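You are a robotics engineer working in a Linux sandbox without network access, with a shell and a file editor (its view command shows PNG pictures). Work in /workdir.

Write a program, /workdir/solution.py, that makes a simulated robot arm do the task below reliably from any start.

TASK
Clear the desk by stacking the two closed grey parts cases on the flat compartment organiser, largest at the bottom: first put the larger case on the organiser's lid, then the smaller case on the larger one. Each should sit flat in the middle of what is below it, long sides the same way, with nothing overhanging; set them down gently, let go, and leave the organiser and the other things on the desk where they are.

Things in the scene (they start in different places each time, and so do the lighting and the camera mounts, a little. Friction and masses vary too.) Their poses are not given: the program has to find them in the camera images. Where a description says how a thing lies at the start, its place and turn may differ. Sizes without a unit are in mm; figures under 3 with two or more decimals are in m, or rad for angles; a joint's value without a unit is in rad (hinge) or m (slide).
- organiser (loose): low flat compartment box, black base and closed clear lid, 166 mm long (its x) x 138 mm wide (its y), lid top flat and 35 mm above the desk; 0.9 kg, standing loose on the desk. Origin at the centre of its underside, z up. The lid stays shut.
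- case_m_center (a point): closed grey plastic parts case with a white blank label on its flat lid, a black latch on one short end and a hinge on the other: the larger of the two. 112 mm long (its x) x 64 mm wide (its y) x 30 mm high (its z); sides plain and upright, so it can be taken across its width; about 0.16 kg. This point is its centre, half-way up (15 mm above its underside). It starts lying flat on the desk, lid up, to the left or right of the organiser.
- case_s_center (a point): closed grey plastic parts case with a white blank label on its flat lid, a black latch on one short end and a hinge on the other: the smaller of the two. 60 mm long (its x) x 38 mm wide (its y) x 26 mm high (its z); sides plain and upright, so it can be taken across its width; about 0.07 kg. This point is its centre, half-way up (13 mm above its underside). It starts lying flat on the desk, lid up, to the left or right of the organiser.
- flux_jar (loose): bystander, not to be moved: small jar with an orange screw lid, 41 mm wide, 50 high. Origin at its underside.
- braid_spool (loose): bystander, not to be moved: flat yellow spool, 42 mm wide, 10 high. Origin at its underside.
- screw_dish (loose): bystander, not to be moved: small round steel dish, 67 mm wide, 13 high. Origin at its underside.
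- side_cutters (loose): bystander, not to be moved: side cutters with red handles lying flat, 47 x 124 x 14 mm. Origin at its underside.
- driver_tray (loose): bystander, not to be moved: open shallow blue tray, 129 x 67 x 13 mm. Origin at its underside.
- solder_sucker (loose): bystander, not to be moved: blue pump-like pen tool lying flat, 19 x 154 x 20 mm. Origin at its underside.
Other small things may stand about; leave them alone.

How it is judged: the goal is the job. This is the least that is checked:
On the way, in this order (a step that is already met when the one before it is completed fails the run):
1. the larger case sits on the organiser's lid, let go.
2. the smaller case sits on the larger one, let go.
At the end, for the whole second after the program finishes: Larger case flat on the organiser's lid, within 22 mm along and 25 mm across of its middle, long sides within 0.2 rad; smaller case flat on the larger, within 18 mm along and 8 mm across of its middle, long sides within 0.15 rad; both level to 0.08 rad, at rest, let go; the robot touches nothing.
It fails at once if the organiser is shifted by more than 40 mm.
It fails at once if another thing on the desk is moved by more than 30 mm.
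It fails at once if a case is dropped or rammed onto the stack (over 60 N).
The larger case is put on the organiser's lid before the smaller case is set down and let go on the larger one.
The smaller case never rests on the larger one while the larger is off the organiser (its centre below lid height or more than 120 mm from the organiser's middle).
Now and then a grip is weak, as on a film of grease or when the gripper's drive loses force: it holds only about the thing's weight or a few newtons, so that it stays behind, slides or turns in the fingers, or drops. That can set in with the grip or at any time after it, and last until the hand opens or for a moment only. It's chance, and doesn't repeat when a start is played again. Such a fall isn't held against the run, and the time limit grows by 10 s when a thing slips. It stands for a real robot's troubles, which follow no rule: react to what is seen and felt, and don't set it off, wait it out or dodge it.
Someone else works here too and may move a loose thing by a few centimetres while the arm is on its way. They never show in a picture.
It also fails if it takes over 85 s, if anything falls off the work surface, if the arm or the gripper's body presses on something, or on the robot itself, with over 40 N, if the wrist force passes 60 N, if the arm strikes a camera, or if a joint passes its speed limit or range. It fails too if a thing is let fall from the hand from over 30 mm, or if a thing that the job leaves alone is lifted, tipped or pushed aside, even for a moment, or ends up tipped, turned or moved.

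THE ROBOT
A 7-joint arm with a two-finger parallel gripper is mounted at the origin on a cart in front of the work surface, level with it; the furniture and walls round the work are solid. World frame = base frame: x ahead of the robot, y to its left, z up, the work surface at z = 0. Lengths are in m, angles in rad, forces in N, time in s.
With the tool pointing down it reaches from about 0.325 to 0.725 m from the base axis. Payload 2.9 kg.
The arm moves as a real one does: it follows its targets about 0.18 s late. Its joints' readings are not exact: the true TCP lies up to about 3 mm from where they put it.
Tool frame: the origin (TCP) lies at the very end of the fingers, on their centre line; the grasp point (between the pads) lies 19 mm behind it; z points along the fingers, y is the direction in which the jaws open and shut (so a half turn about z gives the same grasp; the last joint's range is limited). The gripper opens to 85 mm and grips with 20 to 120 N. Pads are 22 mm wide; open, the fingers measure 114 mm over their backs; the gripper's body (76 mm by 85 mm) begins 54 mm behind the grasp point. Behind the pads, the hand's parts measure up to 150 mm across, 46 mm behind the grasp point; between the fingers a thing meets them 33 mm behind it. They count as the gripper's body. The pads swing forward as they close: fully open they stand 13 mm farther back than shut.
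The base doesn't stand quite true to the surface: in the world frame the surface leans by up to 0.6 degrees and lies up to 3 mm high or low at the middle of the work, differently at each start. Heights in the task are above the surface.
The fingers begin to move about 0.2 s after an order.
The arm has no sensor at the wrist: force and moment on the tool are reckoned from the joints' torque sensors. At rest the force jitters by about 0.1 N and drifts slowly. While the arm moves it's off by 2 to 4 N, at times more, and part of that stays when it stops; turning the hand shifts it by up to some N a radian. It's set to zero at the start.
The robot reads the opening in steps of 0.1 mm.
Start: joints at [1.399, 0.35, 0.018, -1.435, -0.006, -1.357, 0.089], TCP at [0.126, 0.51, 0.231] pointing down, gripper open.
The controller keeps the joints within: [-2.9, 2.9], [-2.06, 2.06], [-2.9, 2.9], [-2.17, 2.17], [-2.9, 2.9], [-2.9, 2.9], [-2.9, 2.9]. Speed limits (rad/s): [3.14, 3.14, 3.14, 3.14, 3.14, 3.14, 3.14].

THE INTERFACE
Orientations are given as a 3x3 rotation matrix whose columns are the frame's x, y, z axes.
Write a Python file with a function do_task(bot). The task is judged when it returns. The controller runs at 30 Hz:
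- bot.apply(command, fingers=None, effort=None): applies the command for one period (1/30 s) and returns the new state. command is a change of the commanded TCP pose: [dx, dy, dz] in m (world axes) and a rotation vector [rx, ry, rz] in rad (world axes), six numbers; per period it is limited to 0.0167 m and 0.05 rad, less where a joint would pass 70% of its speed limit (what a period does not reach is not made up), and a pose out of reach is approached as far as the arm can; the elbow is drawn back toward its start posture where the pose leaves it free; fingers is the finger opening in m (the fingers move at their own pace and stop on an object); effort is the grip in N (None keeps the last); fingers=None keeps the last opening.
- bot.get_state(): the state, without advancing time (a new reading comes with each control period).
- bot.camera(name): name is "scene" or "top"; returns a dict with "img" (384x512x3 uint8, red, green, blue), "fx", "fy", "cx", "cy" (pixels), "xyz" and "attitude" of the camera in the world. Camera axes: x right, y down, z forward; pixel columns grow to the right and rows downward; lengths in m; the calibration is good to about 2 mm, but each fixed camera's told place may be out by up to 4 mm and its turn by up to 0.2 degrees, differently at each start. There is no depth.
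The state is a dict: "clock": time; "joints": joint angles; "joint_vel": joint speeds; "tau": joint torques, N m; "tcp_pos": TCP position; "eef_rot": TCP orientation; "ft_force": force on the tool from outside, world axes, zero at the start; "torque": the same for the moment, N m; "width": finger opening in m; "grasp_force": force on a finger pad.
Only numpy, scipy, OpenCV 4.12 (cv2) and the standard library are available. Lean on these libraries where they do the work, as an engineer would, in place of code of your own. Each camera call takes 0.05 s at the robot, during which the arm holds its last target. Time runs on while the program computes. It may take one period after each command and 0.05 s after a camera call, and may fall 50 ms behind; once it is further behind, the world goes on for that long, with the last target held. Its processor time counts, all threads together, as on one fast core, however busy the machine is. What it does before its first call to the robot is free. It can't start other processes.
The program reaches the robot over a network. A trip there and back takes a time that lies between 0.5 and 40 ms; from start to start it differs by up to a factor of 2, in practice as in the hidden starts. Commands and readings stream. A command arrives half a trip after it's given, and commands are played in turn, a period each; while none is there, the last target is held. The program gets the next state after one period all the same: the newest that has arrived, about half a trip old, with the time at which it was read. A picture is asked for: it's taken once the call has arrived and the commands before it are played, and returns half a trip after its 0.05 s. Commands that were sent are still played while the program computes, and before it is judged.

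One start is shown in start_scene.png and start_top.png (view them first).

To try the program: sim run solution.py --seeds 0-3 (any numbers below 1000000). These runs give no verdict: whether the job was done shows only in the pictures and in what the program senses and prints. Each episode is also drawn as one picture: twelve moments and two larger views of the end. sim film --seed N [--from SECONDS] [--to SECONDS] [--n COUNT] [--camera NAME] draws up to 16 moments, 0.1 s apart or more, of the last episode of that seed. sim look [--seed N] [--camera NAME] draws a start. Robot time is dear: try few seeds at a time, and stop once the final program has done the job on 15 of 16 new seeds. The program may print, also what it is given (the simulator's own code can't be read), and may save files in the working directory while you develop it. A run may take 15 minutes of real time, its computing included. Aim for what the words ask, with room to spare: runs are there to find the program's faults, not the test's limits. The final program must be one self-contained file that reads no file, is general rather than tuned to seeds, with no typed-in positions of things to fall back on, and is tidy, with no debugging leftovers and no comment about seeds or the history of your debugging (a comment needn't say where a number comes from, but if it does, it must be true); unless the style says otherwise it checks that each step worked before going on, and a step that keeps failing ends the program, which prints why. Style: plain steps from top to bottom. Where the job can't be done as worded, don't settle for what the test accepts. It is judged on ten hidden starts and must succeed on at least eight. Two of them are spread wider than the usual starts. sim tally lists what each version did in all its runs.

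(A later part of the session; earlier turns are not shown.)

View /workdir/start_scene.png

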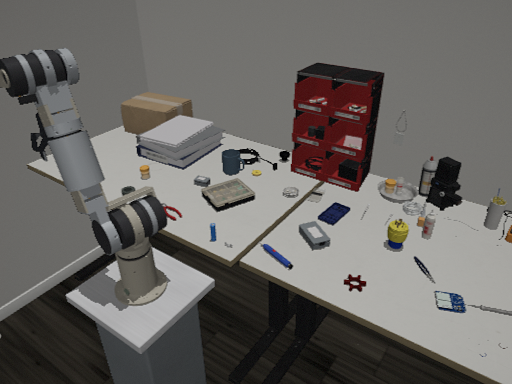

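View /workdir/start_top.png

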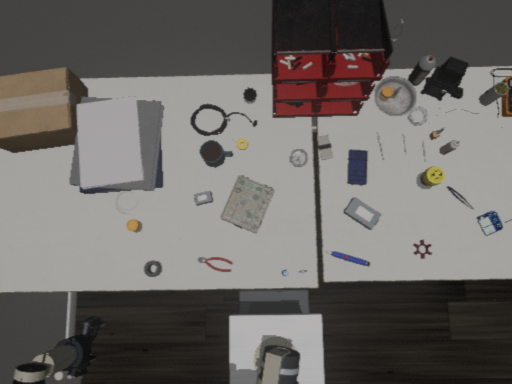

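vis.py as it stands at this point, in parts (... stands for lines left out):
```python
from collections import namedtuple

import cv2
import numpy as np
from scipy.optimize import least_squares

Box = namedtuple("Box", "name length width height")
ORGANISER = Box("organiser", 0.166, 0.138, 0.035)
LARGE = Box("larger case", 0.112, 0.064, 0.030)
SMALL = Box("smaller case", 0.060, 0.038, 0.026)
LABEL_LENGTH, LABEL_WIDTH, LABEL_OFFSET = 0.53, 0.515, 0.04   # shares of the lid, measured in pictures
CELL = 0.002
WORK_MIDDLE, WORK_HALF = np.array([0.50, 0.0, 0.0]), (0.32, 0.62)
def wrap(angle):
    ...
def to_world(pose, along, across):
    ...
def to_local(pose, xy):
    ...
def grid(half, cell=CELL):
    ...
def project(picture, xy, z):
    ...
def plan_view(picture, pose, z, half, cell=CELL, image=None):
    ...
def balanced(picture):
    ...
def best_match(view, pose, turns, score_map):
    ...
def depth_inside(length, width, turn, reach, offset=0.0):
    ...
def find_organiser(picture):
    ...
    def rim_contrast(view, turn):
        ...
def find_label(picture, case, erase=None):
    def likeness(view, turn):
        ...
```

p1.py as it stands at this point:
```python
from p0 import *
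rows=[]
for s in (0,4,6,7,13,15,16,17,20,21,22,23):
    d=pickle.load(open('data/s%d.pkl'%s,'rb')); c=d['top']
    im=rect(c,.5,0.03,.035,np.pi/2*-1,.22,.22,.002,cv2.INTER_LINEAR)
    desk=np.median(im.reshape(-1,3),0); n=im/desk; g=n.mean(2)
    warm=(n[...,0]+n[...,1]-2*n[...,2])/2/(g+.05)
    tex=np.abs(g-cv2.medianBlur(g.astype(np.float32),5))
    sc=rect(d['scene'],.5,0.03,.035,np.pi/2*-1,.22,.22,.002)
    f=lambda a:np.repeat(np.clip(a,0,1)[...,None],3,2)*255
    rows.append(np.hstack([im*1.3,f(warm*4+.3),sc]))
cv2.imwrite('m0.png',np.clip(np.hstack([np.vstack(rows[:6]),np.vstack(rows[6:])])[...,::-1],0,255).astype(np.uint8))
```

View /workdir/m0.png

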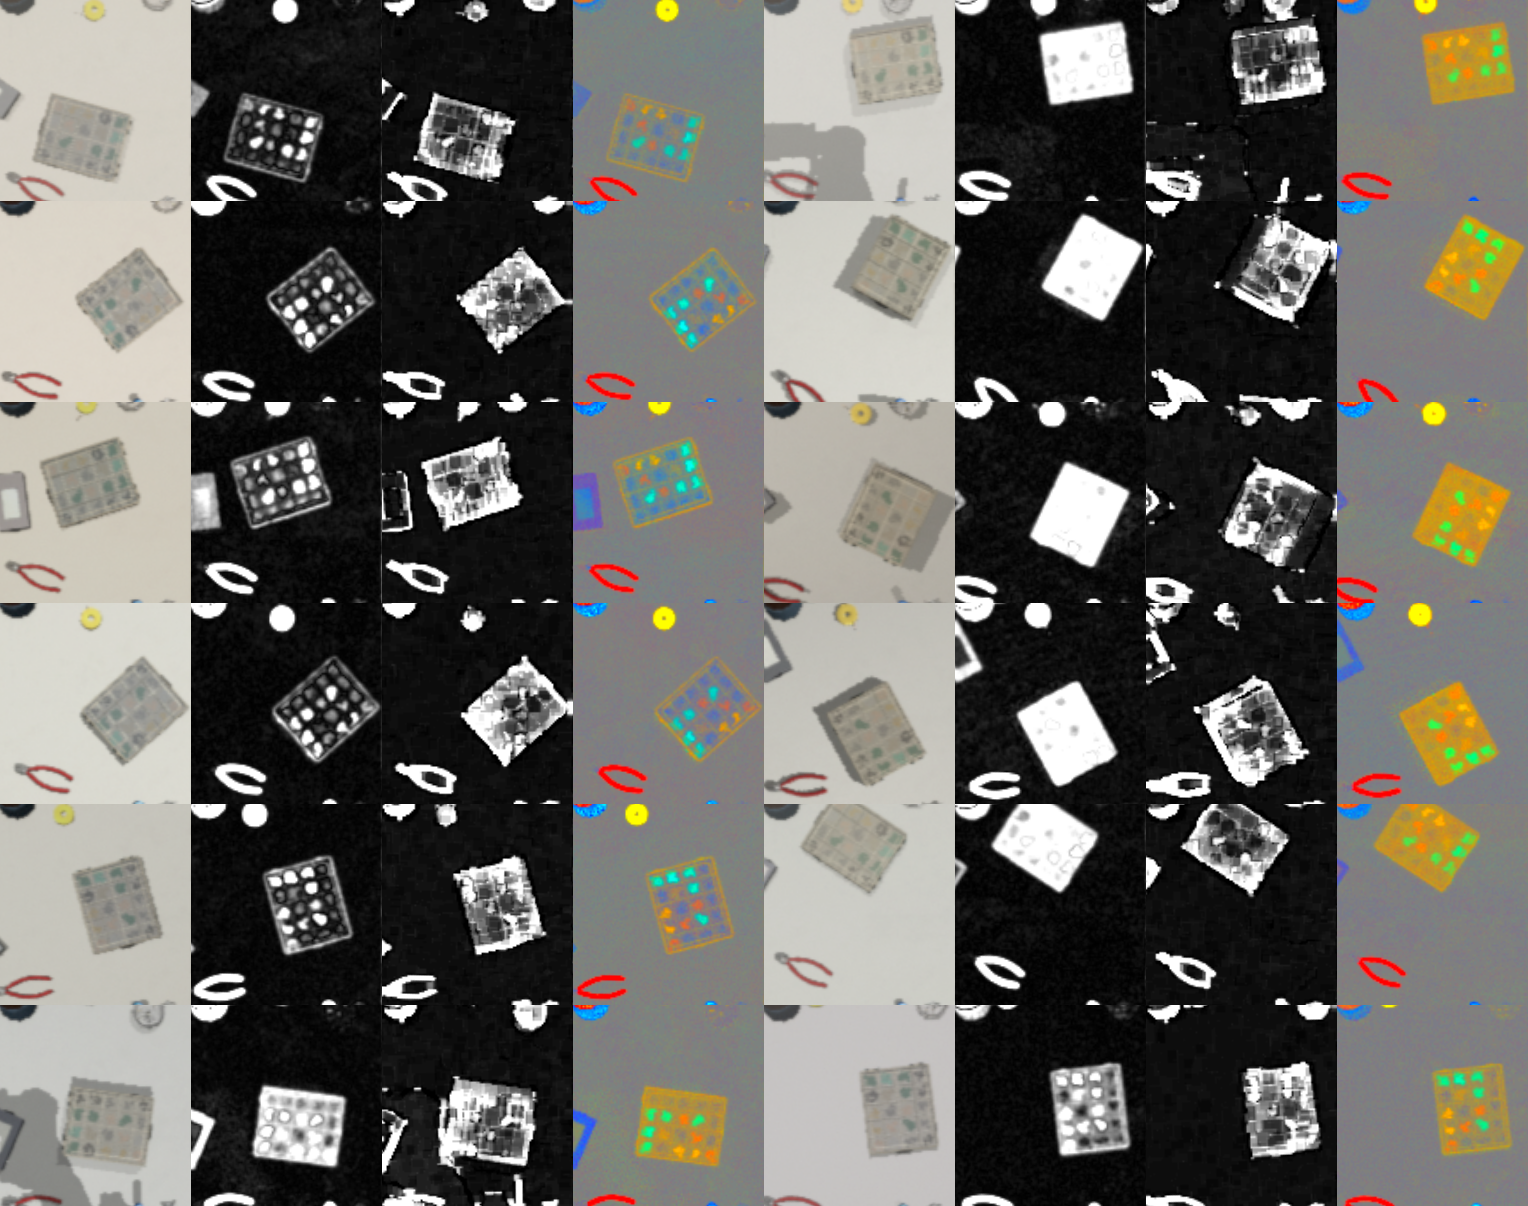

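```bash
cd /workdir; cat > solution.py <<'E'
"""Stack the larger parts case on the organiser, then the smaller case on the larger one.

A flat pose is (x, y, yaw) of a thing's centre and long side. Poses are measured with the top
camera. The scene camera tells how tall the clutter is and whether a thing under the hand has moved.
"""
from collections import namedtuple
from itertools import product

import cv2
import numpy as np
from scipy import ndimage
from scipy.optimize import least_squares
from scipy.spatial.transform import Rotation

cv2.setNumThreads(1)

Box = namedtuple("Box", "name length width height")
Sighting = namedtuple("Sighting", "pose floor pictures")   # floor: height of what the thing rests on
Hand = namedtuple("Hand", "x y z yaw pitch")               # the grasp point; pitch is about the jaws' axis
Grasp = namedtuple("Grasp", "shift pitch opening hold")    # shift along the case; hold: height above its underside

ORGANISER = Box("organiser", 0.166, 0.138, 0.035)
LARGE = Box("larger case", 0.112, 0.064, 0.030)
SMALL = Box("smaller case", 0.060, 0.038, 0.026)
LABEL_LENGTH, LABEL_WIDTH, LABEL_OFFSET = 0.53, 0.515, 0.04   # shares of the lid, measured in pictures
SEAT_LIMITS = {LARGE: (0.012, 0.012, 0.10), SMALL: (0.010, 0.005, 0.10)}   # along, across, turn

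CELL = 0.002                                # side of a cell in plan views
WORK_MIDDLE = np.array([0.50, 0.0, 0.0])    # the part of the desk that is searched
WORK_HALF = (0.34, 0.62)

RATE = 30
PAD_DEPTH = 0.019         # grasp point to TCP
MAX_OPENING = 0.085
MAX_REACH = 0.72
FIRM_GRIP, LIGHT_GRIP = 40, 20
TIP_HEIGHT = 0.0095       # closed fingertips above a case's underside
CRUISE_HEIGHT = 0.17      # grasp point of the empty hand, above the clutter
CLEARANCE = 0.025         # under a carried case or a hovering hand
ATTEMPTS = 5
TIME_LIMIT, TIME_PER_SLIP, TIME_PER_ATTEMPT = 85, 10, 17


class Retry(Exception):
    """This attempt failed; another may work."""


class Slipped(Retry):
    """The case has left the fingers."""


class GiveUp(Exception):
    """The job cannot go on."""


# ---------------------------------------------------------------- geometry

def half_turn(angle):
    """The angle within +-pi/2 that gives the same line."""
    return (angle + np.pi / 2) % np.pi - np.pi / 2


def to_world(pose, along, across):
    c, s = np.cos(pose[2]), np.sin(pose[2])
    return np.stack([pose[0] + c * along - s * across, pose[1] + s * along + c * across], -1)


def to_local(pose, xy):
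    dx, dy = np.moveaxis(np.asarray(xy)[..., :2] - pose[:2], -1, 0)
    c, s = np.cos(pose[2]), np.sin(pose[2])
    return c * dx + s * dy, c * dy - s * dx


def pose_error(pose, reference):
    """Along, across and turn of a pose relative to another."""
    return np.array([*to_local(reference, pose), half_turn(pose[2] - reference[2])])


def same_place(pose, reference):
    return np.all(abs(pose_error(pose, reference)) < (0.0045, 0.0045, 0.11))


def corners(pose, length, width, offset=0.0):
    return to_world(pose, np.array([1, -1, -1, 1]) * length / 2 + offset, np.array([1, 1, -1, -1]) * width / 2)


def depth_inside(pose, length, width, xy):
    """How far points lie inside a rectangle; negative outside."""
    along, across = to_local(pose, xy)
    return np.minimum(length / 2 - abs(along), width / 2 - abs(across))


def grid(pose, half):
    """World positions of the cells of a plan view centred on a pose."""
    along, across = (np.arange(-round(h / CELL), round(h / CELL) + 1) * CELL for h in half)
    return to_world(pose, *np.meshgrid(along, across))


# ---------------------------------------------------------------- pictures

def project(picture, xy, z):
    points = np.concatenate([xy, np.full_like(xy[..., :1], z)], -1)
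    seen = (points - picture["xyz"]) @ np.asarray(picture["attitude"])
    return seen[..., :2] / seen[..., 2:] * [picture["fx"], picture["fy"]] + [picture["cx"], picture["cy"]]


def plan_view(picture, image, xy, z):
    """An image taken by the picture's camera, resampled on the level plane at height z."""
    pixels = np.float32(project(picture, xy, z))
    return cv2.remap(np.float32(image), pixels, None, cv2.INTER_LINEAR, borderMode=cv2.BORDER_REPLICATE)


def outline(picture, box, pose, floor, margin=0.0):
    """The pixel polygon round a box."""
    footprint = corners(pose, box.length + 2 * margin, box.width + 2 * margin)
    points = np.vstack([project(picture, footprint, z) for z in (floor, floor + box.height)])
    return cv2.convexHull(np.float32(points))[:, 0]


def silhouette(picture, box, pose, floor, margin):
    polygon = np.int32(np.round(outline(picture, box, pose, floor, margin)))
    return cv2.fillConvexPoly(np.zeros(picture["img"].shape[:2], np.uint8), polygon, 1) > 0


def unlike_desk(picture):
    """Per pixel: log brightness relative to the desk, and tint and texture, which shadows do not change."""
    samples = plan_view(picture, picture["img"], grid(WORK_MIDDLE, (0.2, 0.4))[::4, ::4], 0.0)
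    colour = np.float32(np.log((picture["img"] / np.median(samples, axis=(0, 1)) + 0.05) / 1.05))
    shade = colour.mean(2)
    tint = np.linalg.norm(cv2.GaussianBlur(colour - shade[..., None], (0, 0), 0.7), axis=2)
    texture = ndimage.grey_closing(shade, 5) - ndimage.grey_opening(shade, 5)
    return shade, tint, texture


def best_match(pose, turns, score_map):
    """Best score and pose, given score_map(turn) over the shifts in a plan view centred on the pose."""
    best_score, best_pose = -np.inf, pose
    for turn in turns:
        scores = np.nan_to_num(score_map(turn), posinf=0, neginf=0)
        _, score, _, cell = cv2.minMaxLoc(scores)
        if score > best_score:
            shift = (np.array(cell) - (np.array(scores.shape[::-1]) - 1) / 2) * CELL
            best_score, best_pose = score, np.r_[to_world(pose, *shift), pose[2] + turn]
    return best_score, best_pose


# ---------------------------------------------------------------- finding things

def find_organiser(pictures):
    """The organiser is a tinted, mottled rectangle of known size on the plain desk."""
    top = pictures[0]
    _, tint, texture = unlike_desk(top)
    busy = 0.7 * np.clip(tint / 0.03, 0, 1) + 0.3 * np.clip(texture / 0.10, 0, 1)
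    patch = grid(np.zeros(3), (0.125, 0.125))

    def search(pose, half, degrees, rim):
        view = plan_view(top, busy, grid(pose, half), ORGANISER.height)

        def contrast(turn):
            depth = depth_inside(np.array([0, 0, turn]), ORGANISER.length, ORGANISER.width, patch)
            weights = np.clip(depth / 0.004, -1, 1) * (depth > -0.012) * (depth < rim)
            weights /= np.where(weights > 0, weights.clip(min=0).sum(), -weights.clip(max=0).sum())
            return cv2.matchTemplate(view, np.float32(weights), cv2.TM_CCORR)

        return best_match(pose, np.radians(degrees), contrast)

    score, pose = search(WORK_MIDDLE, (0.38, 0.50), np.arange(0, 180, 6), rim=0.030)
    if score < 0.35:
        raise Retry("the organiser is not to be seen")
    _, pose = search(pose, (0.135, 0.135), np.arange(-6, 6.1, 0.5), rim=0.012)
    return Sighting(pose, 0.0, pictures)


def find_label(picture, case):
    """Score and rough pose of the best white label on a grey lid, taking the case to lie on the desk."""
    view = plan_view(picture, picture["img"].mean(2), grid(WORK_MIDDLE, WORK_HALF), case.height)
    patch = grid(np.zeros(3), [np.hypot(case.length, case.width) / 2] * 2)

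    def likeness(turn):
        pose = np.array([0, 0, turn])
        label = depth_inside(pose, LABEL_LENGTH * case.length, LABEL_WIDTH * case.width, patch)
        lid = depth_inside(pose, (1 - 2 * LABEL_OFFSET) * case.length, case.width, patch) > CELL
        return cv2.matchTemplate(view, np.float32(np.clip(label / 0.003, -1, 1)), cv2.TM_CCOEFF_NORMED,
                                 mask=np.float32(lid))

    return best_match(WORK_MIDDLE, np.radians(np.arange(0, 180, 12)), likeness)


def coverage(polygon, pixels):
    """The share of each slightly blurred pixel that a convex polygon covers."""
    edges = np.roll(polygon, -1, 0) - polygon
    normals = edges[:, ::-1] * [-1, 1] / (np.linalg.norm(edges, axis=1, keepdims=True) + 1e-9)
    normals *= np.sign(np.sum(normals * (polygon.mean(0) - polygon)))
    return np.clip(0.5 + (pixels @ normals.T - (polygon * normals).sum(1)) / 1.6, 0, 1).prod(1)


def fit_case(picture, case, label_pose, floor):
    """Refine a case's pose by fitting its label, lid, sides and surroundings, each of free colour."""
    rows, columns = np.nonzero(silhouette(picture, case, label_pose, floor, 0.012))
    pixels, colours = np.c_[columns, rows].astype(float), picture["img"][rows, columns].astype(float)
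    bearing = np.arctan2(*(pixels - pixels.mean(0)).T) * 4 / np.pi
    sectors = np.clip(1 - abs((bearing[:, None] - np.arange(8) + 4) % 8 - 4), 0, 1)
    lid_z, offset = floor + case.height, LABEL_OFFSET * case.length

    def residuals(pose):
        label_corners = corners(pose, LABEL_LENGTH * case.length, LABEL_WIDTH * case.width, offset)
        label = coverage(project(picture, label_corners, lid_z), pixels)
        lid = coverage(project(picture, corners(pose, case.length, case.width), lid_z), pixels)
        body = np.maximum(lid, coverage(outline(picture, case, pose, floor), pixels))
        regions = np.c_[label, lid - label, (body - lid)[:, None] * sectors, (1 - body)[:, None] * sectors]
        paint = np.linalg.solve(regions.T @ regions + 1e-3 * np.eye(regions.shape[1]), regions.T @ colours)
        return (regions @ paint - colours).ravel()

    def slopes(pose):
        return np.stack([(residuals(pose + step) - residuals(pose - step)) / (2 * step.sum())
                         for step in np.diag([3e-4, 3e-4, 5e-3])], 1)

    fits = []
    for end in (0, 1):   # the label lies nearer one end, and either may be the one
        guess = np.r_[to_world(label_pose, (2 * end - 1) * offset, 0), label_pose[2] + end * np.pi]
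        fits.append(least_squares(residuals, guess, slopes, x_scale=[0.001, 0.001, 0.03], loss="soft_l1",
                                  f_scale=5, max_nfev=15))
    return min(fits, key=lambda fit: fit.cost).x


def find_case(pictures, case, seen):
    """Find a case by its label. It may rest on the desk or on a bigger thing that has been seen."""
    top = pictures[0]
    score, apparent = find_label(top, case)
    if score < 0.8:
        raise Retry(f"the {case.name} is not to be seen lying lid up")

    def label_pose(floor):
        camera = np.asarray(top["xyz"])
        nearer = floor / (camera[2] - case.height)
        return np.r_[apparent[:2] + nearer * (camera[:2] - apparent[:2]), apparent[2]]

    floor = 0.0
    for box, below in seen.items():
        lid_z = below.floor + box.height
        if box.length > case.length and depth_inside(below.pose, box.length, box.width, label_pose(lid_z)) > 0:
            floor = max(floor, lid_z)
    return Sighting(fit_case(top, case, label_pose(floor), floor), floor, pictures)


def follow(box, sighting, old, new):
    """Where the edges that a thing had in the old picture lie in the new one; None if too few show."""
    lid_z = sighting.floor + box.height
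    reach = np.hypot(box.length, box.width) / 2 + 0.03
    inside = silhouette(old, box, sighting.pose, sighting.floor, 0.004)

    def edges(picture, xy):
        view = plan_view(picture, np.log(picture["img"].mean(2) + 20), xy, lid_z)
        slope = np.dstack(np.gradient(cv2.GaussianBlur(view, (0, 0), 1.0)))
        return slope / np.hypot(np.linalg.norm(slope, axis=2, keepdims=True), 0.015)

    view = edges(new, grid(sighting.pose, (reach + 0.06, reach + 0.06)))

    def agreement(turn):
        xy = grid(sighting.pose - [0, 0, turn], (reach, reach))
        template = edges(old, xy) * plan_view(old, inside, xy, lid_z)[..., None]
        return cv2.matchTemplate(view, template, cv2.TM_CCORR) / np.sum(template ** 2)

    score, pose = best_match(sighting.pose, np.arange(-8, 9) * 0.05, agreement)
    return pose if score > 0.33 else None


def take_pictures(arm):
    return arm.bot.camera("top"), arm.bot.camera("scene")


def still_there(arm, box, sighting):
    """Whether either camera shows the thing, even partly hidden, where it was sighted."""
    poses = [follow(box, sighting, old, new) for old, new in zip(sighting.pictures, take_pictures(arm))]
    return any(pose is not None and same_place(pose, sighting.pose) for pose in poses)


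def survey(arm, before):
    """Sight the organiser and both cases with the arm out of the way."""
    pictures = take_pictures(arm)
    seen = {ORGANISER: find_organiser(pictures)}
    seen[SMALL] = find_case(pictures, SMALL, {**before, **seen})
    if LARGE in before and seen[SMALL].floor > before[LARGE].floor + LARGE.height / 2 > ORGANISER.height:
        # The smaller case hides the larger one's label.
        pose = follow(LARGE, before[LARGE], before[LARGE].pictures[0], pictures[0])
        if pose is None:
            raise Retry("the larger case is not to be seen under the smaller one")
        seen[LARGE] = Sighting(pose, before[LARGE].floor, pictures)
    else:
        seen[LARGE] = find_case(pictures, LARGE, seen)
    return seen


def is_seated(case, base, seen):
    return np.all(abs(pose_error(seen[case].pose, seen[base].pose)) < SEAT_LIMITS[case])


# ---------------------------------------------------------------- clearance

def height_map(seen, case):
    """Upper bound on the height of all but the case, per cell: up to where both cameras see no desk."""
    top, scene = seen[case].pictures
    shade, tint, texture = unlike_desk(top)
    solid_top = (shade < -0.75) | (tint > 0.09) | ((texture > 0.2) & (shade < -0.15))
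    for box, sighting in seen.items():
        solid_top &= ~silhouette(top, box, sighting.pose, sighting.floor, 0.007)
    solid_top = ndimage.binary_opening(ndimage.binary_closing(solid_top, np.ones((3, 3))), np.ones((2, 2)))
    shade, tint, _ = unlike_desk(scene)
    solid_scene = ndimage.binary_closing((abs(shade) > 0.15) | (tint > 0.06), np.ones((3, 3)))

    xy = grid(WORK_MIDDLE, WORK_HALF)
    standing = plan_view(top, solid_top, xy, 0.0) > 0.5
    heights = 0.015 * standing
    for z in np.arange(0.015, 0.11, 0.01):
        standing &= (plan_view(top, solid_top, xy, z) > 0.2) & (plan_view(scene, solid_scene, xy, z) > 0.2)
        heights[standing] = z + 0.01
    for box, sighting in seen.items():
        if box != case:
            inside = depth_inside(sighting.pose, box.length, box.width, xy) > 0
            heights[inside] = np.maximum(heights[inside], sighting.floor + box.height)
    return heights


def widened(heights, margin):
    size = 2 * round(margin / CELL) + 1
    return cv2.dilate(heights, cv2.getStructuringElement(cv2.MORPH_ELLIPSE, (size, size)))


def height_at(heights, xy):
    cells = (xy[:, :2] - WORK_MIDDLE[:2] + WORK_HALF) / CELL
    return ndimage.map_coordinates(heights, cells.T[::-1], order=0)


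def pad_swing(opening):
    """How much farther back the pads stand than when shut."""
    return 0.013 * (opening / MAX_OPENING) ** 2


def hand_shape(opening):
    """Points on the fingertips, and on the links and body, in tool axes from the grasp point."""
    def both_sides(half_width, start, end):
        return [(x, side * y, z) for x in np.linspace(-half_width, half_width, 5) for side in (-1, 1)
                for y, z in np.linspace(start, end, 5)]

    tip, back = PAD_DEPTH - pad_swing(opening), opening / 2 + 0.0145
    fingers = both_sides(0.011, (opening / 2, tip), (back, tip))
    links = both_sides(0.016, (back, -0.018), (0.075, -0.046)) + both_sides(0.016, (0.075, -0.046), (0.06, -0.09))
    return np.array(fingers), np.array(links + both_sides(0.038, (0.0, -0.054), (0.043, -0.054)))


def attitude(hand):
    return Rotation.from_euler("ZXY", [hand.yaw, np.pi, hand.pitch])


def hand_at(grasp, pose, floor):
    """The hand's pose when it has this grasp on a case resting at the pose."""
    return Hand(*to_world(pose, grasp.shift, 0.0), floor + grasp.hold, pose[2], grasp.pitch)


def plan_grasp(case, pose, floor, heights):
    """An upright, wide grasp in the middle, unless shifting, leaning or narrowing it clears a neighbour."""
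    maps = [widened(heights, margin) for margin in (0.0, 0.004, 0.008)]
    shifts = np.linspace(-1, 1, 9) * (case.length / 2 - 0.020)
    plays = ((0.017, 0.0), (0.0105, 0.1), (0.0075, 0.7))   # room beside each pad, and the cost of so little
    options = []
    for shift, pitch, (play, cost) in product(shifts, (0.0, -0.25, 0.25, -0.5, 0.5), plays):
        hold = TIP_HEIGHT + PAD_DEPTH - pad_swing(case.width) + 0.008 * abs(pitch)
        grasp = Grasp(shift, pitch, min(case.width + 2 * play, MAX_OPENING), hold)
        hand = hand_at(grasp, pose, floor)
        cost += 0.4 * (shift / 0.03) ** 2 + 0.4 * (pitch / 0.5) ** 2
        cost += 50 * max(np.hypot(hand.x, hand.y) - MAX_REACH, 0)
        for part in hand_shape(grasp.opening):
            points = attitude(hand).apply(part) + hand[:3]
            cost += sum(np.clip((height_at(m, points) - points[:, 2] + 0.005) / 0.01, 0, 1).max() for m in maps)
        options.append((cost, grasp))
    return min(options)[1]


def arc(start, goal, shares):
    """Hand poses at the given shares of the way, swinging round the robot's base."""
    a, b = (np.array([np.hypot(h.x, h.y), np.arctan2(h.y, h.x), *h[2:]]) for h in (start, goal))
    return [Hand(r * np.cos(bearing), r * np.sin(bearing), *rest) for r, bearing, *rest in a + np.outer(shares, b - a)]


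# ---------------------------------------------------------------- the arm

class Arm:
    """Moves the grasp point, and watches the force and the grip all the while."""

    def __init__(self, bot):
        self.bot = bot
        self.state = bot.get_state()
        self.offset = np.zeros(3)   # the arm's reading of a place minus the top camera's
        self.held = None            # the case that should be in the fingers
        self.deadline = TIME_LIMIT
        x_axis = self.state["eef_rot"][:, 0]
        self.home = self.hand = Hand(*self.position(), np.arctan2(x_axis[1], x_axis[0]), 0.0)

    def position(self):
        return self.state["tcp_pos"] - PAD_DEPTH * self.state["eef_rot"][:, 2] - self.offset

    def apply(self, command, **fingers):
        self.state = self.bot.apply(command, **fingers)
        if self.held and self.state["width"] < self.held.width - 0.015:
            case, self.held = self.held, None
            raise Slipped(f"the {case.name} slipped out of the fingers")

    def step(self, hand):
        old, new = attitude(self.hand), attitude(hand)
        shift = np.subtract(hand[:3], self.hand[:3]) + PAD_DEPTH * (new.as_matrix() - old.as_matrix())[:, 2]
        self.hand = hand
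        self.apply(np.r_[shift, (new * old.inv()).as_rotvec()])

    def wait(self, seconds, **fingers):
        for _ in range(max(1, round(seconds * RATE))):
            self.apply(np.zeros(6), **fingers)

    def settle(self):
        """Let the arm come to rest, then take out what it is off by."""
        self.wait(0.35)
        errors = []
        for _ in range(8):
            self.apply(np.zeros(6))
            turn = attitude(self.hand) * Rotation.from_matrix(self.state["eef_rot"]).inv()
            errors.append(np.r_[self.hand[:3] - self.position(), turn.as_rotvec()])
        error = np.mean(errors, 0)
        steps = 4 + int(np.linalg.norm(error[:3]) / 0.002)
        for _ in range(steps):
            self.apply(error / steps)

    def move(self, goal, speed=0.25):
        """A smooth move at this mean speed or less, cut short if the hand runs into something."""
        distance = np.linalg.norm(np.subtract(goal[:3], self.hand[:3]))
        turn = np.hypot(goal.yaw - self.hand.yaw, goal.pitch - self.hand.pitch)
        if distance < 1e-4 and turn < 1e-3:
            return
        seconds = max(distance / speed, turn / 0.7, 2.6 * np.sqrt(distance), 0.3)
        t = np.linspace(0, 1, int(seconds * RATE) + 2)[1:]
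        start_force, passed = self.state["ft_force"], []
        for hand in arc(self.hand, goal, t ** 3 * (10 - 15 * t + 6 * t ** 2)):
            passed.append(self.hand)
            self.step(hand)
            if np.linalg.norm(self.state["ft_force"] - start_force) > 22 and goal.z <= hand.z + 1e-6:
                for back in passed[:-11:-1]:
                    self.step(back)
                raise Retry("the hand ran into something")

    def rise(self, z):
        self.move(self.hand._replace(z=max(z, self.hand.z)))

    def travel(self, goal, z):
        """Up to height z, across, and down to the goal."""
        self.rise(z)
        self.move(goal._replace(z=max(z, goal.z)))
        self.move(goal, speed=0.12)

    def feel_down(self, z, speed, force, rest=None):
        """Creep down to height z; stop and return True if the upward force rises by this much first."""
        rest = self.state["ft_force"][2] if rest is None else rest
        while self.hand.z > z:
            self.step(self.hand._replace(z=max(z, self.hand.z - speed / RATE)))
            if self.state["ft_force"][2] - rest > force:
                self.step(self.hand._replace(z=max(self.position()[2], self.hand.z + 0.2 * speed)))
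                return True
        return False

    def facing(self, pose):
        """The pose, or its half turn, whichever the wrist reaches with less turning."""
        bearing = np.arctan2(pose[1], pose[0])
        twist = self.hand.yaw - np.arctan2(self.hand.y, self.hand.x)
        twist += half_turn(pose[2] - bearing - twist)
        return np.r_[pose[:2], bearing + (twist if self.held and abs(twist) < 2.2 else half_turn(twist))]

    def beside(self, pose):
        """A hand pose to the left of a thing, from where the arm does not hide it from the top camera."""
        bearing = np.arctan2(pose[1], pose[0]) + 0.6
        yaw = self.hand.yaw - np.arctan2(self.hand.y, self.hand.x) + bearing
        return self.hand._replace(x=0.5 * np.cos(bearing), y=0.5 * np.sin(bearing), yaw=yaw)


# ---------------------------------------------------------------- steps

def hover_over_case(arm, case, seen, heights):
    """Bring the open hand just above the case, wherever it is by then. Returns the grasp and its hand pose."""
    only_hidden = False
    for _ in range(3):
        pose, floor = arm.facing(seen[case].pose), seen[case].floor
        grasp = plan_grasp(case, pose, floor, heights)
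        target = hand_at(grasp, pose, floor)
        arm.wait(0, fingers=grasp.opening)
        arm.travel(target._replace(z=floor + case.height + CLEARANCE + PAD_DEPTH), CRUISE_HEIGHT)
        arm.settle()
        if only_hidden or still_there(arm, case, seen[case]):
            return grasp, target
        print(f"the {case.name} is hidden or has moved: looking again")
        arm.travel(arm.beside(pose)._replace(z=CRUISE_HEIGHT), CRUISE_HEIGHT)
        arm.wait(0.2)
        seen[case] = find_case(take_pictures(arm), case, seen)
        only_hidden = same_place(seen[case].pose, pose)
    raise Retry(f"the {case.name} keeps moving")


def grip(arm, case, grasp, target):
    """Lower the fingers round the case and close them on it."""
    tips_on_lid = target.z - grasp.hold + case.height + PAD_DEPTH - pad_swing(grasp.opening)
    arm.move(target._replace(z=tips_on_lid + 0.010))
    arm.wait(0.25)
    rest_torque = arm.state["torque"]
    if arm.feel_down(target.z, 0.016, 7):
        if arm.hand.z > tips_on_lid - 0.007:
            # A finger is on the lid, so the case lies farther to that finger's side.
            along, across = attitude(target._replace(pitch=0)).apply([[1, 0, 0], [0, -1, 0]])
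            arm.offset += 0.007 * np.sign((arm.state["torque"] - rest_torque) @ along) * across
            raise Retry(f"a finger came down on the {case.name}")
        arm.rise(arm.hand.z + 0.003)
    arm.wait(0.15)
    arm.wait(0.7, fingers=0.0, effort=FIRM_GRIP)
    if abs(arm.state["width"] - case.width) > 0.006:
        raise Retry(f"the fingers closed to {1000 * arm.state['width']:.0f} mm, not on the {case.name}'s sides")
    arm.held = case


def carry(arm, grasp, goal, heights):
    """Carry the held case to the goal, no higher than what it passes over calls for."""
    radius = np.hypot(arm.held.length, arm.held.width) / 2 + 0.01
    path = [to_world([h.x, h.y, h.yaw], -grasp.shift, 0.0) for h in arc(arm.hand, goal, np.linspace(0, 1, 40))]
    arm.travel(goal, max(goal.z, height_at(widened(heights, radius), np.array(path)).max() + CLEARANCE + grasp.hold))


def hover_over_base(arm, grasp, base, seen, heights):
    """Bring the held case just above the middle of its base, wherever that is by then. Returns the pose to lower to."""
    only_hidden = False
    for _ in range(3):
        pose = arm.facing(seen[base].pose)
        target = hand_at(grasp, pose, seen[base].floor + base.height)
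        carry(arm, grasp, target._replace(z=target.z + CLEARANCE), heights)
        arm.settle()
        if only_hidden or still_there(arm, base, seen[base]):
            return target
        print(f"the {base.name} is hidden or has moved: looking again")
        carry(arm, grasp, arm.beside(pose), heights)
        arm.wait(0.2)
        pictures = take_pictures(arm)
        seen[ORGANISER] = find_organiser(pictures)
        if base == LARGE:
            seen[LARGE] = find_case(pictures, LARGE, seen)
            if not is_seated(LARGE, ORGANISER, seen):
                raise Retry("the larger case has been moved off the middle of the organiser")
        only_hidden = same_place(seen[base].pose, pose)
    raise Retry(f"the {base.name} keeps moving")


def set_down(arm, grasp, target):
    """Lower the held case until it is felt to rest, and let go."""
    arm.wait(0.15)
    rest = arm.state["ft_force"][2]
    touched = arm.feel_down(target.z + 0.008, 0.016, 4, rest) or arm.feel_down(target.z - 0.010, 0.007, 3.5, rest)
    if touched and arm.hand.z > target.z + 0.006:
        # It has slid or turned in the fingers: let it swivel flat in a light grip.
        arm.wait(0.3, effort=LIGHT_GRIP)
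        arm.feel_down(target.z - 0.004, 0.008, 10, rest)
    elif not touched:
        print(f"the {arm.held.name} is down but was not felt to touch")
    arm.held = None
    arm.wait(0.6, fingers=grasp.opening)


def move_case(arm, case, base, seen):
    """Pick the case up and set it on its base. Returns where the hand let go of it."""
    heights = height_map(seen, case)
    grasp, source = hover_over_case(arm, case, seen, heights)
    try:
        grip(arm, case, grasp, source)
        target = hover_over_base(arm, grasp, base, seen, heights)
        set_down(arm, grasp, target)
        return target
    except Retry:
        if arm.held:
            carry(arm, grasp, source._replace(z=source.z + CLEARANCE), heights)
            arm.settle()
            set_down(arm, grasp, source)
        elif arm.state["width"] > 0.01:
            arm.wait(0.6, fingers=grasp.opening)
        raise


def stand_back_and_look(arm, before):
    arm.travel(arm.home, CRUISE_HEIGHT)
    for _ in range(3):
        arm.wait(0.2)
        try:
            return survey(arm, before)
        except Retry as trouble:
            reason = trouble
    raise GiveUp(reason)


def stack(arm, case, base, seen):
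    """Put the case on the middle of its base, again if need be, until the camera shows it there."""
    for _ in range(ATTEMPTS):
        if is_seated(case, base, seen):
            break
        if base == LARGE and not is_seated(LARGE, ORGANISER, seen):
            if seen[SMALL].floor > ORGANISER.height:
                raise GiveUp("the larger case has been moved with the smaller one on it")
            seen = stack(arm, LARGE, ORGANISER, seen)
        if arm.state["clock"] > arm.deadline - TIME_PER_ATTEMPT:
            raise GiveUp(f"no time is left to place the {case.name}")
        try:
            released = move_case(arm, case, base, seen)
        except Retry as trouble:
            print(f"{arm.state['clock']:.1f} s: {trouble}")
            arm.deadline += TIME_PER_SLIP * isinstance(trouble, Slipped)
            released = None
        seen = stand_back_and_look(arm, seen)
        if released:
            # The jaws centred the case, so what the camera sees across them is its offset from the arm.
            _, across, turn = pose_error(seen[case].pose, np.array([released.x, released.y, released.yaw]))
            if abs(across) < 0.012 and abs(turn) < 0.1:
                arm.offset[:2] -= to_world([0, 0, released.yaw], 0.0, across)
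    if not is_seated(case, base, seen):
        raise GiveUp(f"the {case.name} is not in place after {ATTEMPTS} attempts")
    along, across, turn = pose_error(seen[case].pose, seen[base].pose)
    print(f"{arm.state['clock']:.1f} s: the {case.name} is on the {base.name}, off its middle by "
          f"{1000 * along:.1f} mm along, {1000 * across:.1f} mm across, {turn:.3f} rad")
    return seen


def do_task(bot):
    arm = Arm(bot)
    try:
        seen = stand_back_and_look(arm, {})
        seen = stack(arm, LARGE, ORGANISER, seen)
        seen = stack(arm, SMALL, LARGE, seen)
        if not is_seated(LARGE, ORGANISER, seen):
            raise GiveUp("the larger case is no longer in the middle of the organiser")
        print("done")
    except (GiveUp, Retry) as reason:
        print(f"stopped: {reason}")
E
cat > t4.py <<'E'
import solution as S, pickle, time, numpy as np, cv2
from multiprocessing import Pool
T=pickle.load(open('tops.pkl','rb'));R=pickle.load(open('R.pkl','rb'))
def f(s):
    c=T[s];sc=[];bm=S.best_match
    def spy(*a):
        r=bm(*a);sc.append(r[0]);return r
    S.best_match=spy
    t=time.process_time();o=S.find_organiser((c,));m=S.find_case((c,),S.LARGE,{S.ORGANISER:o});k=S.find_case((c,),S.SMALL,{S.ORGANISER:o});S.best_match=bm
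    return (sc[0],o.pose),(sc[2],m.pose),(sc[3],k.pose),time.process_time()-t,m.floor+k.floor
Q=Pool(4).map(f,range(184)); pickle.dump(Q,open('Q.pkl','wb'))
sc=np.array([q[0][0] for q in Q]);print(np.percentile(sc,[0,2,10,50,100]),np.mean([q[3] for q in Q]),sum(q[4] for q in Q))
E=[np.array([S.pose_error(q[j][1],r[j][1]) for q,r in zip(Q,R)]) for j in range(3)]
for e in E: print(np.round(np.percentile(abs(e),[50,90,97,100],axis=0)*1e3,1).tolist())
sel=list(np.argsort(sc)[:6])+list(np.argsort(-abs(E[0][:,:2]).max(1))[:10])+[23,20,168,90,94,48,13,11]
def tile(s,j,half,z):
    b=(S.ORGANISER,S.LARGE,S.SMALL)[j];c=T[s];im=S.plan_view(c,c['img'],S.grid(Q[s][j][1],(half,half)),b.height);k=190/im.shape[0]
    im=np.clip(cv2.resize(im,(190,190),interpolation=cv2.INTER_CUBIC)*1.25,0,255).astype(np.uint8)
    for x in(-1,1):
        for y in(-1,1): cv2.circle(im,(round(94.5+x*b.length/2/.002*k),round(94.5+y*b.width/2/.002*k)),1,(255,0,0),-1)
    cv2.putText(im,str(s),(3,14),0,.5,(0,0,255));return im
ims=[tile(s,0,.11,0) for s in sel]
for j in (1,2):
    ims+=[tile(s,j,.075 if j==1 else .045,0) for s in list(np.argsort([q[j][0] for q in Q])[:6])+list(np.argsort(-abs(E[j][:,2]))[:5])+list(np.argsort(-abs(E[j][:,1]))[:5])]
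cv2.imwrite('m0.png',np.vstack([np.hstack(ims[i*8:i*8+8]) for i in range(7)])[...,::-1])
E
OMP_NUM_THREADS=1 python3 t4.py
```

View /workdir/m0.png

```text
[0.40467492 0.43011171 0.49432659 0.64246517 0.79502749] 0.8676666536086957 0.0
[[0.3, 0.5, 0.0], [2.0, 2.0, 17.5], [12.6, 17.9, 1562.1], [82.8, 303.9, 1570.8]]
[[4.2, 0.5, 51.6], [5.3, 1.1, 94.9], [5.5, 1.4, 102.7], [6.1, 2.4, 114.9]]
[[2.1, 0.5, 57.6], [3.1, 1.2, 98.5], [3.5, 1.4, 108.1], [3.7, 1.7, 129.5]]
```

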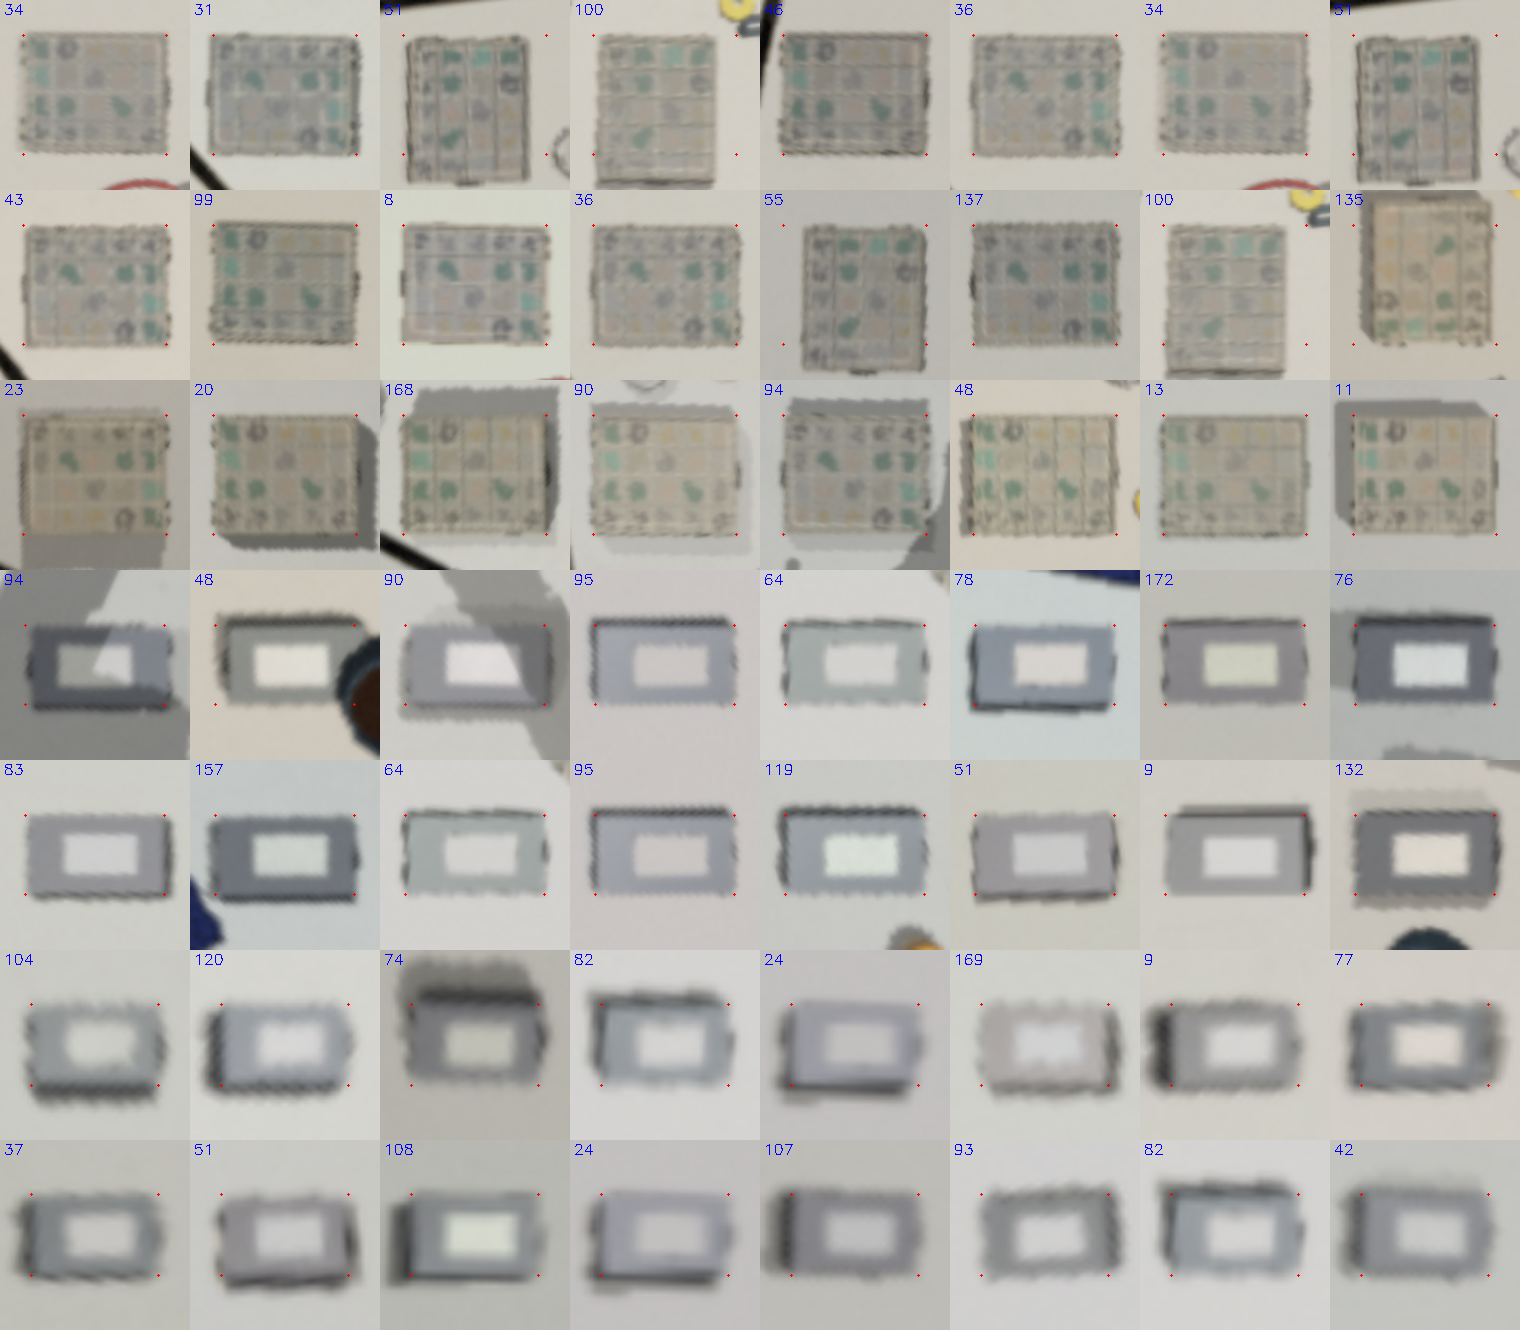

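```bash
cd /workdir; python3 - <<'E'
s=open('solution.py').read()
s=s.replace("""depth = depth_inside(np.array([0, 0, turn]), ORGANISER.length, ORGANISER.width, patch)
""","""depth = depth_inside(np.array([0, 0, turn]), ORGANISER.length, ORGANISER.width, patch) + 0.003  # blur
""")
s=s.replace("""    _, pose = search(pose, (0.135, 0.135), np.arange(-6, 6.1, 0.5), rim=0.012)
""","""    degrees = np.arange(-6, 6.1, 0.5)
    _, pose = search(pose, (0.15, 0.15), np.r_[degrees, degrees + 90], rim=0.012)
""")
open('solution.py','w').write(s)
E
cat > t5.py <<'E'
import solution as S, pickle, numpy as np
T=pickle.load(open('tops.pkl','rb'))
bm=S.best_match;out=[];co=[]
def spy(pose,turns,f):
    if len(turns)==50:
        a=bm(pose,turns[:25],f)[0];b=bm(pose,turns[25:],f)[0];out.append((max(a,b),min(a,b),b>a))
    else: co.append(bm(pose,turns,f)[0])
    return bm(pose,turns,f)
S.best_match=spy
for s in range(184): S.find_organiser((T[s],))
o=np.array(out,float);print(np.percentile(co,[0,5,50]),np.percentile(o[:,0],[0,5,50]),np.percentile(o[:,0]-o[:,1],[0,5,50]),o[:,2].sum())
E
python3 t5.py; OMP_NUM_THREADS=1 python3 t4.py
cat > t6.py <<'E'
import solution as S, pickle, numpy as np, cv2,time
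ims=[]
for s in (2,11,13,15,18,20,22,23):
    d=pickle.load(open('data/s%d.pkl'%s,'rb'));P=(d['top'],d['scene'])
    seen={S.ORGANISER:S.find_organiser(P)}
    for c in (S.LARGE,S.SMALL): seen[c]=S.find_case(P,c,seen)
    for c in (S.SMALL,S.LARGE):
        t=time.time();h=S.height_map(seen,c);g=S.plan_grasp(c,seen[c].pose,0,h);print(s,c.name,np.round(g,4),round(time.time()-t,2))
    v=S.plan_view(P[0],P[0]['img'],S.grid(S.WORK_MIDDLE,S.WORK_HALF),0).astype(np.uint8)[...,::-1]
    hm=cv2.applyColorMap(np.uint8(h/.12*255),cv2.COLORMAP_JET)
    ims.append(cv2.addWeighted(v,.6,hm,.5,0).transpose(1,0,2)[::-1,::-1])
cv2.imwrite('m1.png',np.vstack([np.hstack(ims[i*2:i*2+2]) for i in range(4)]))
E
python3 t6.py
```

View /workdir/m1.png

View /workdir/m0.png

```text
[0.4886615  0.56838868 0.75655493] [0.53863007 0.65041302 0.78405786] [0.1632559  0.29748864 0.37330939] 0.0
[0.4886615  0.55015215 0.61576132 0.75655493 0.84948802] 0.9216791121141304 0.0
[[0.1, 0.1, 8.7], [2.0, 2.0, 14.8], [9.0, 18.6, 1549.1], [84.6, 303.3, 1562.1]]
[[4.2, 0.5, 51.6], [5.3, 1.1, 94.9], [5.5, 1.4, 102.7], [6.1, 2.4, 114.9]]
[[2.1, 0.5, 57.6], [3.1, 1.2, 98.5], [3.5, 1.4, 108.1], [3.7, 1.7, 129.5]]
2 smaller case [0.     0.     0.072  0.0259] 0.33
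2 larger case [0.     0.     0.085  0.0211] 0.33
11 smaller case [0.     0.     0.059  0.0259] 0.34
11 larger case [ 0.009  -0.25    0.085   0.0231] 0.34
13 smaller case [0.     0.     0.072  0.0259] 0.32
13 larger case [0.     0.     0.085  0.0211] 0.33
15 smaller case [-0.01    0.5     0.053   0.0299] 0.33
15 larger case [0.     0.     0.085  0.0211] 0.31
18 smaller case [0.     0.     0.072  0.0259] 0.32
18 larger case [0.     0.     0.085  0.0211] 0.31
20 smaller case [0.     0.     0.072  0.0259] 0.34
20 larger case [0.     0.     0.085  0.0211] 0.33
22 smaller case [0.     0.     0.072  0.0259] 0.34
22 larger case [0.     0.     0.085  0.0211] 0.35
23 smaller case [0.     0.     0.072  0.0259] 0.33
23 larger case [-0.009   0.      0.085   0.0211] 0.31
```

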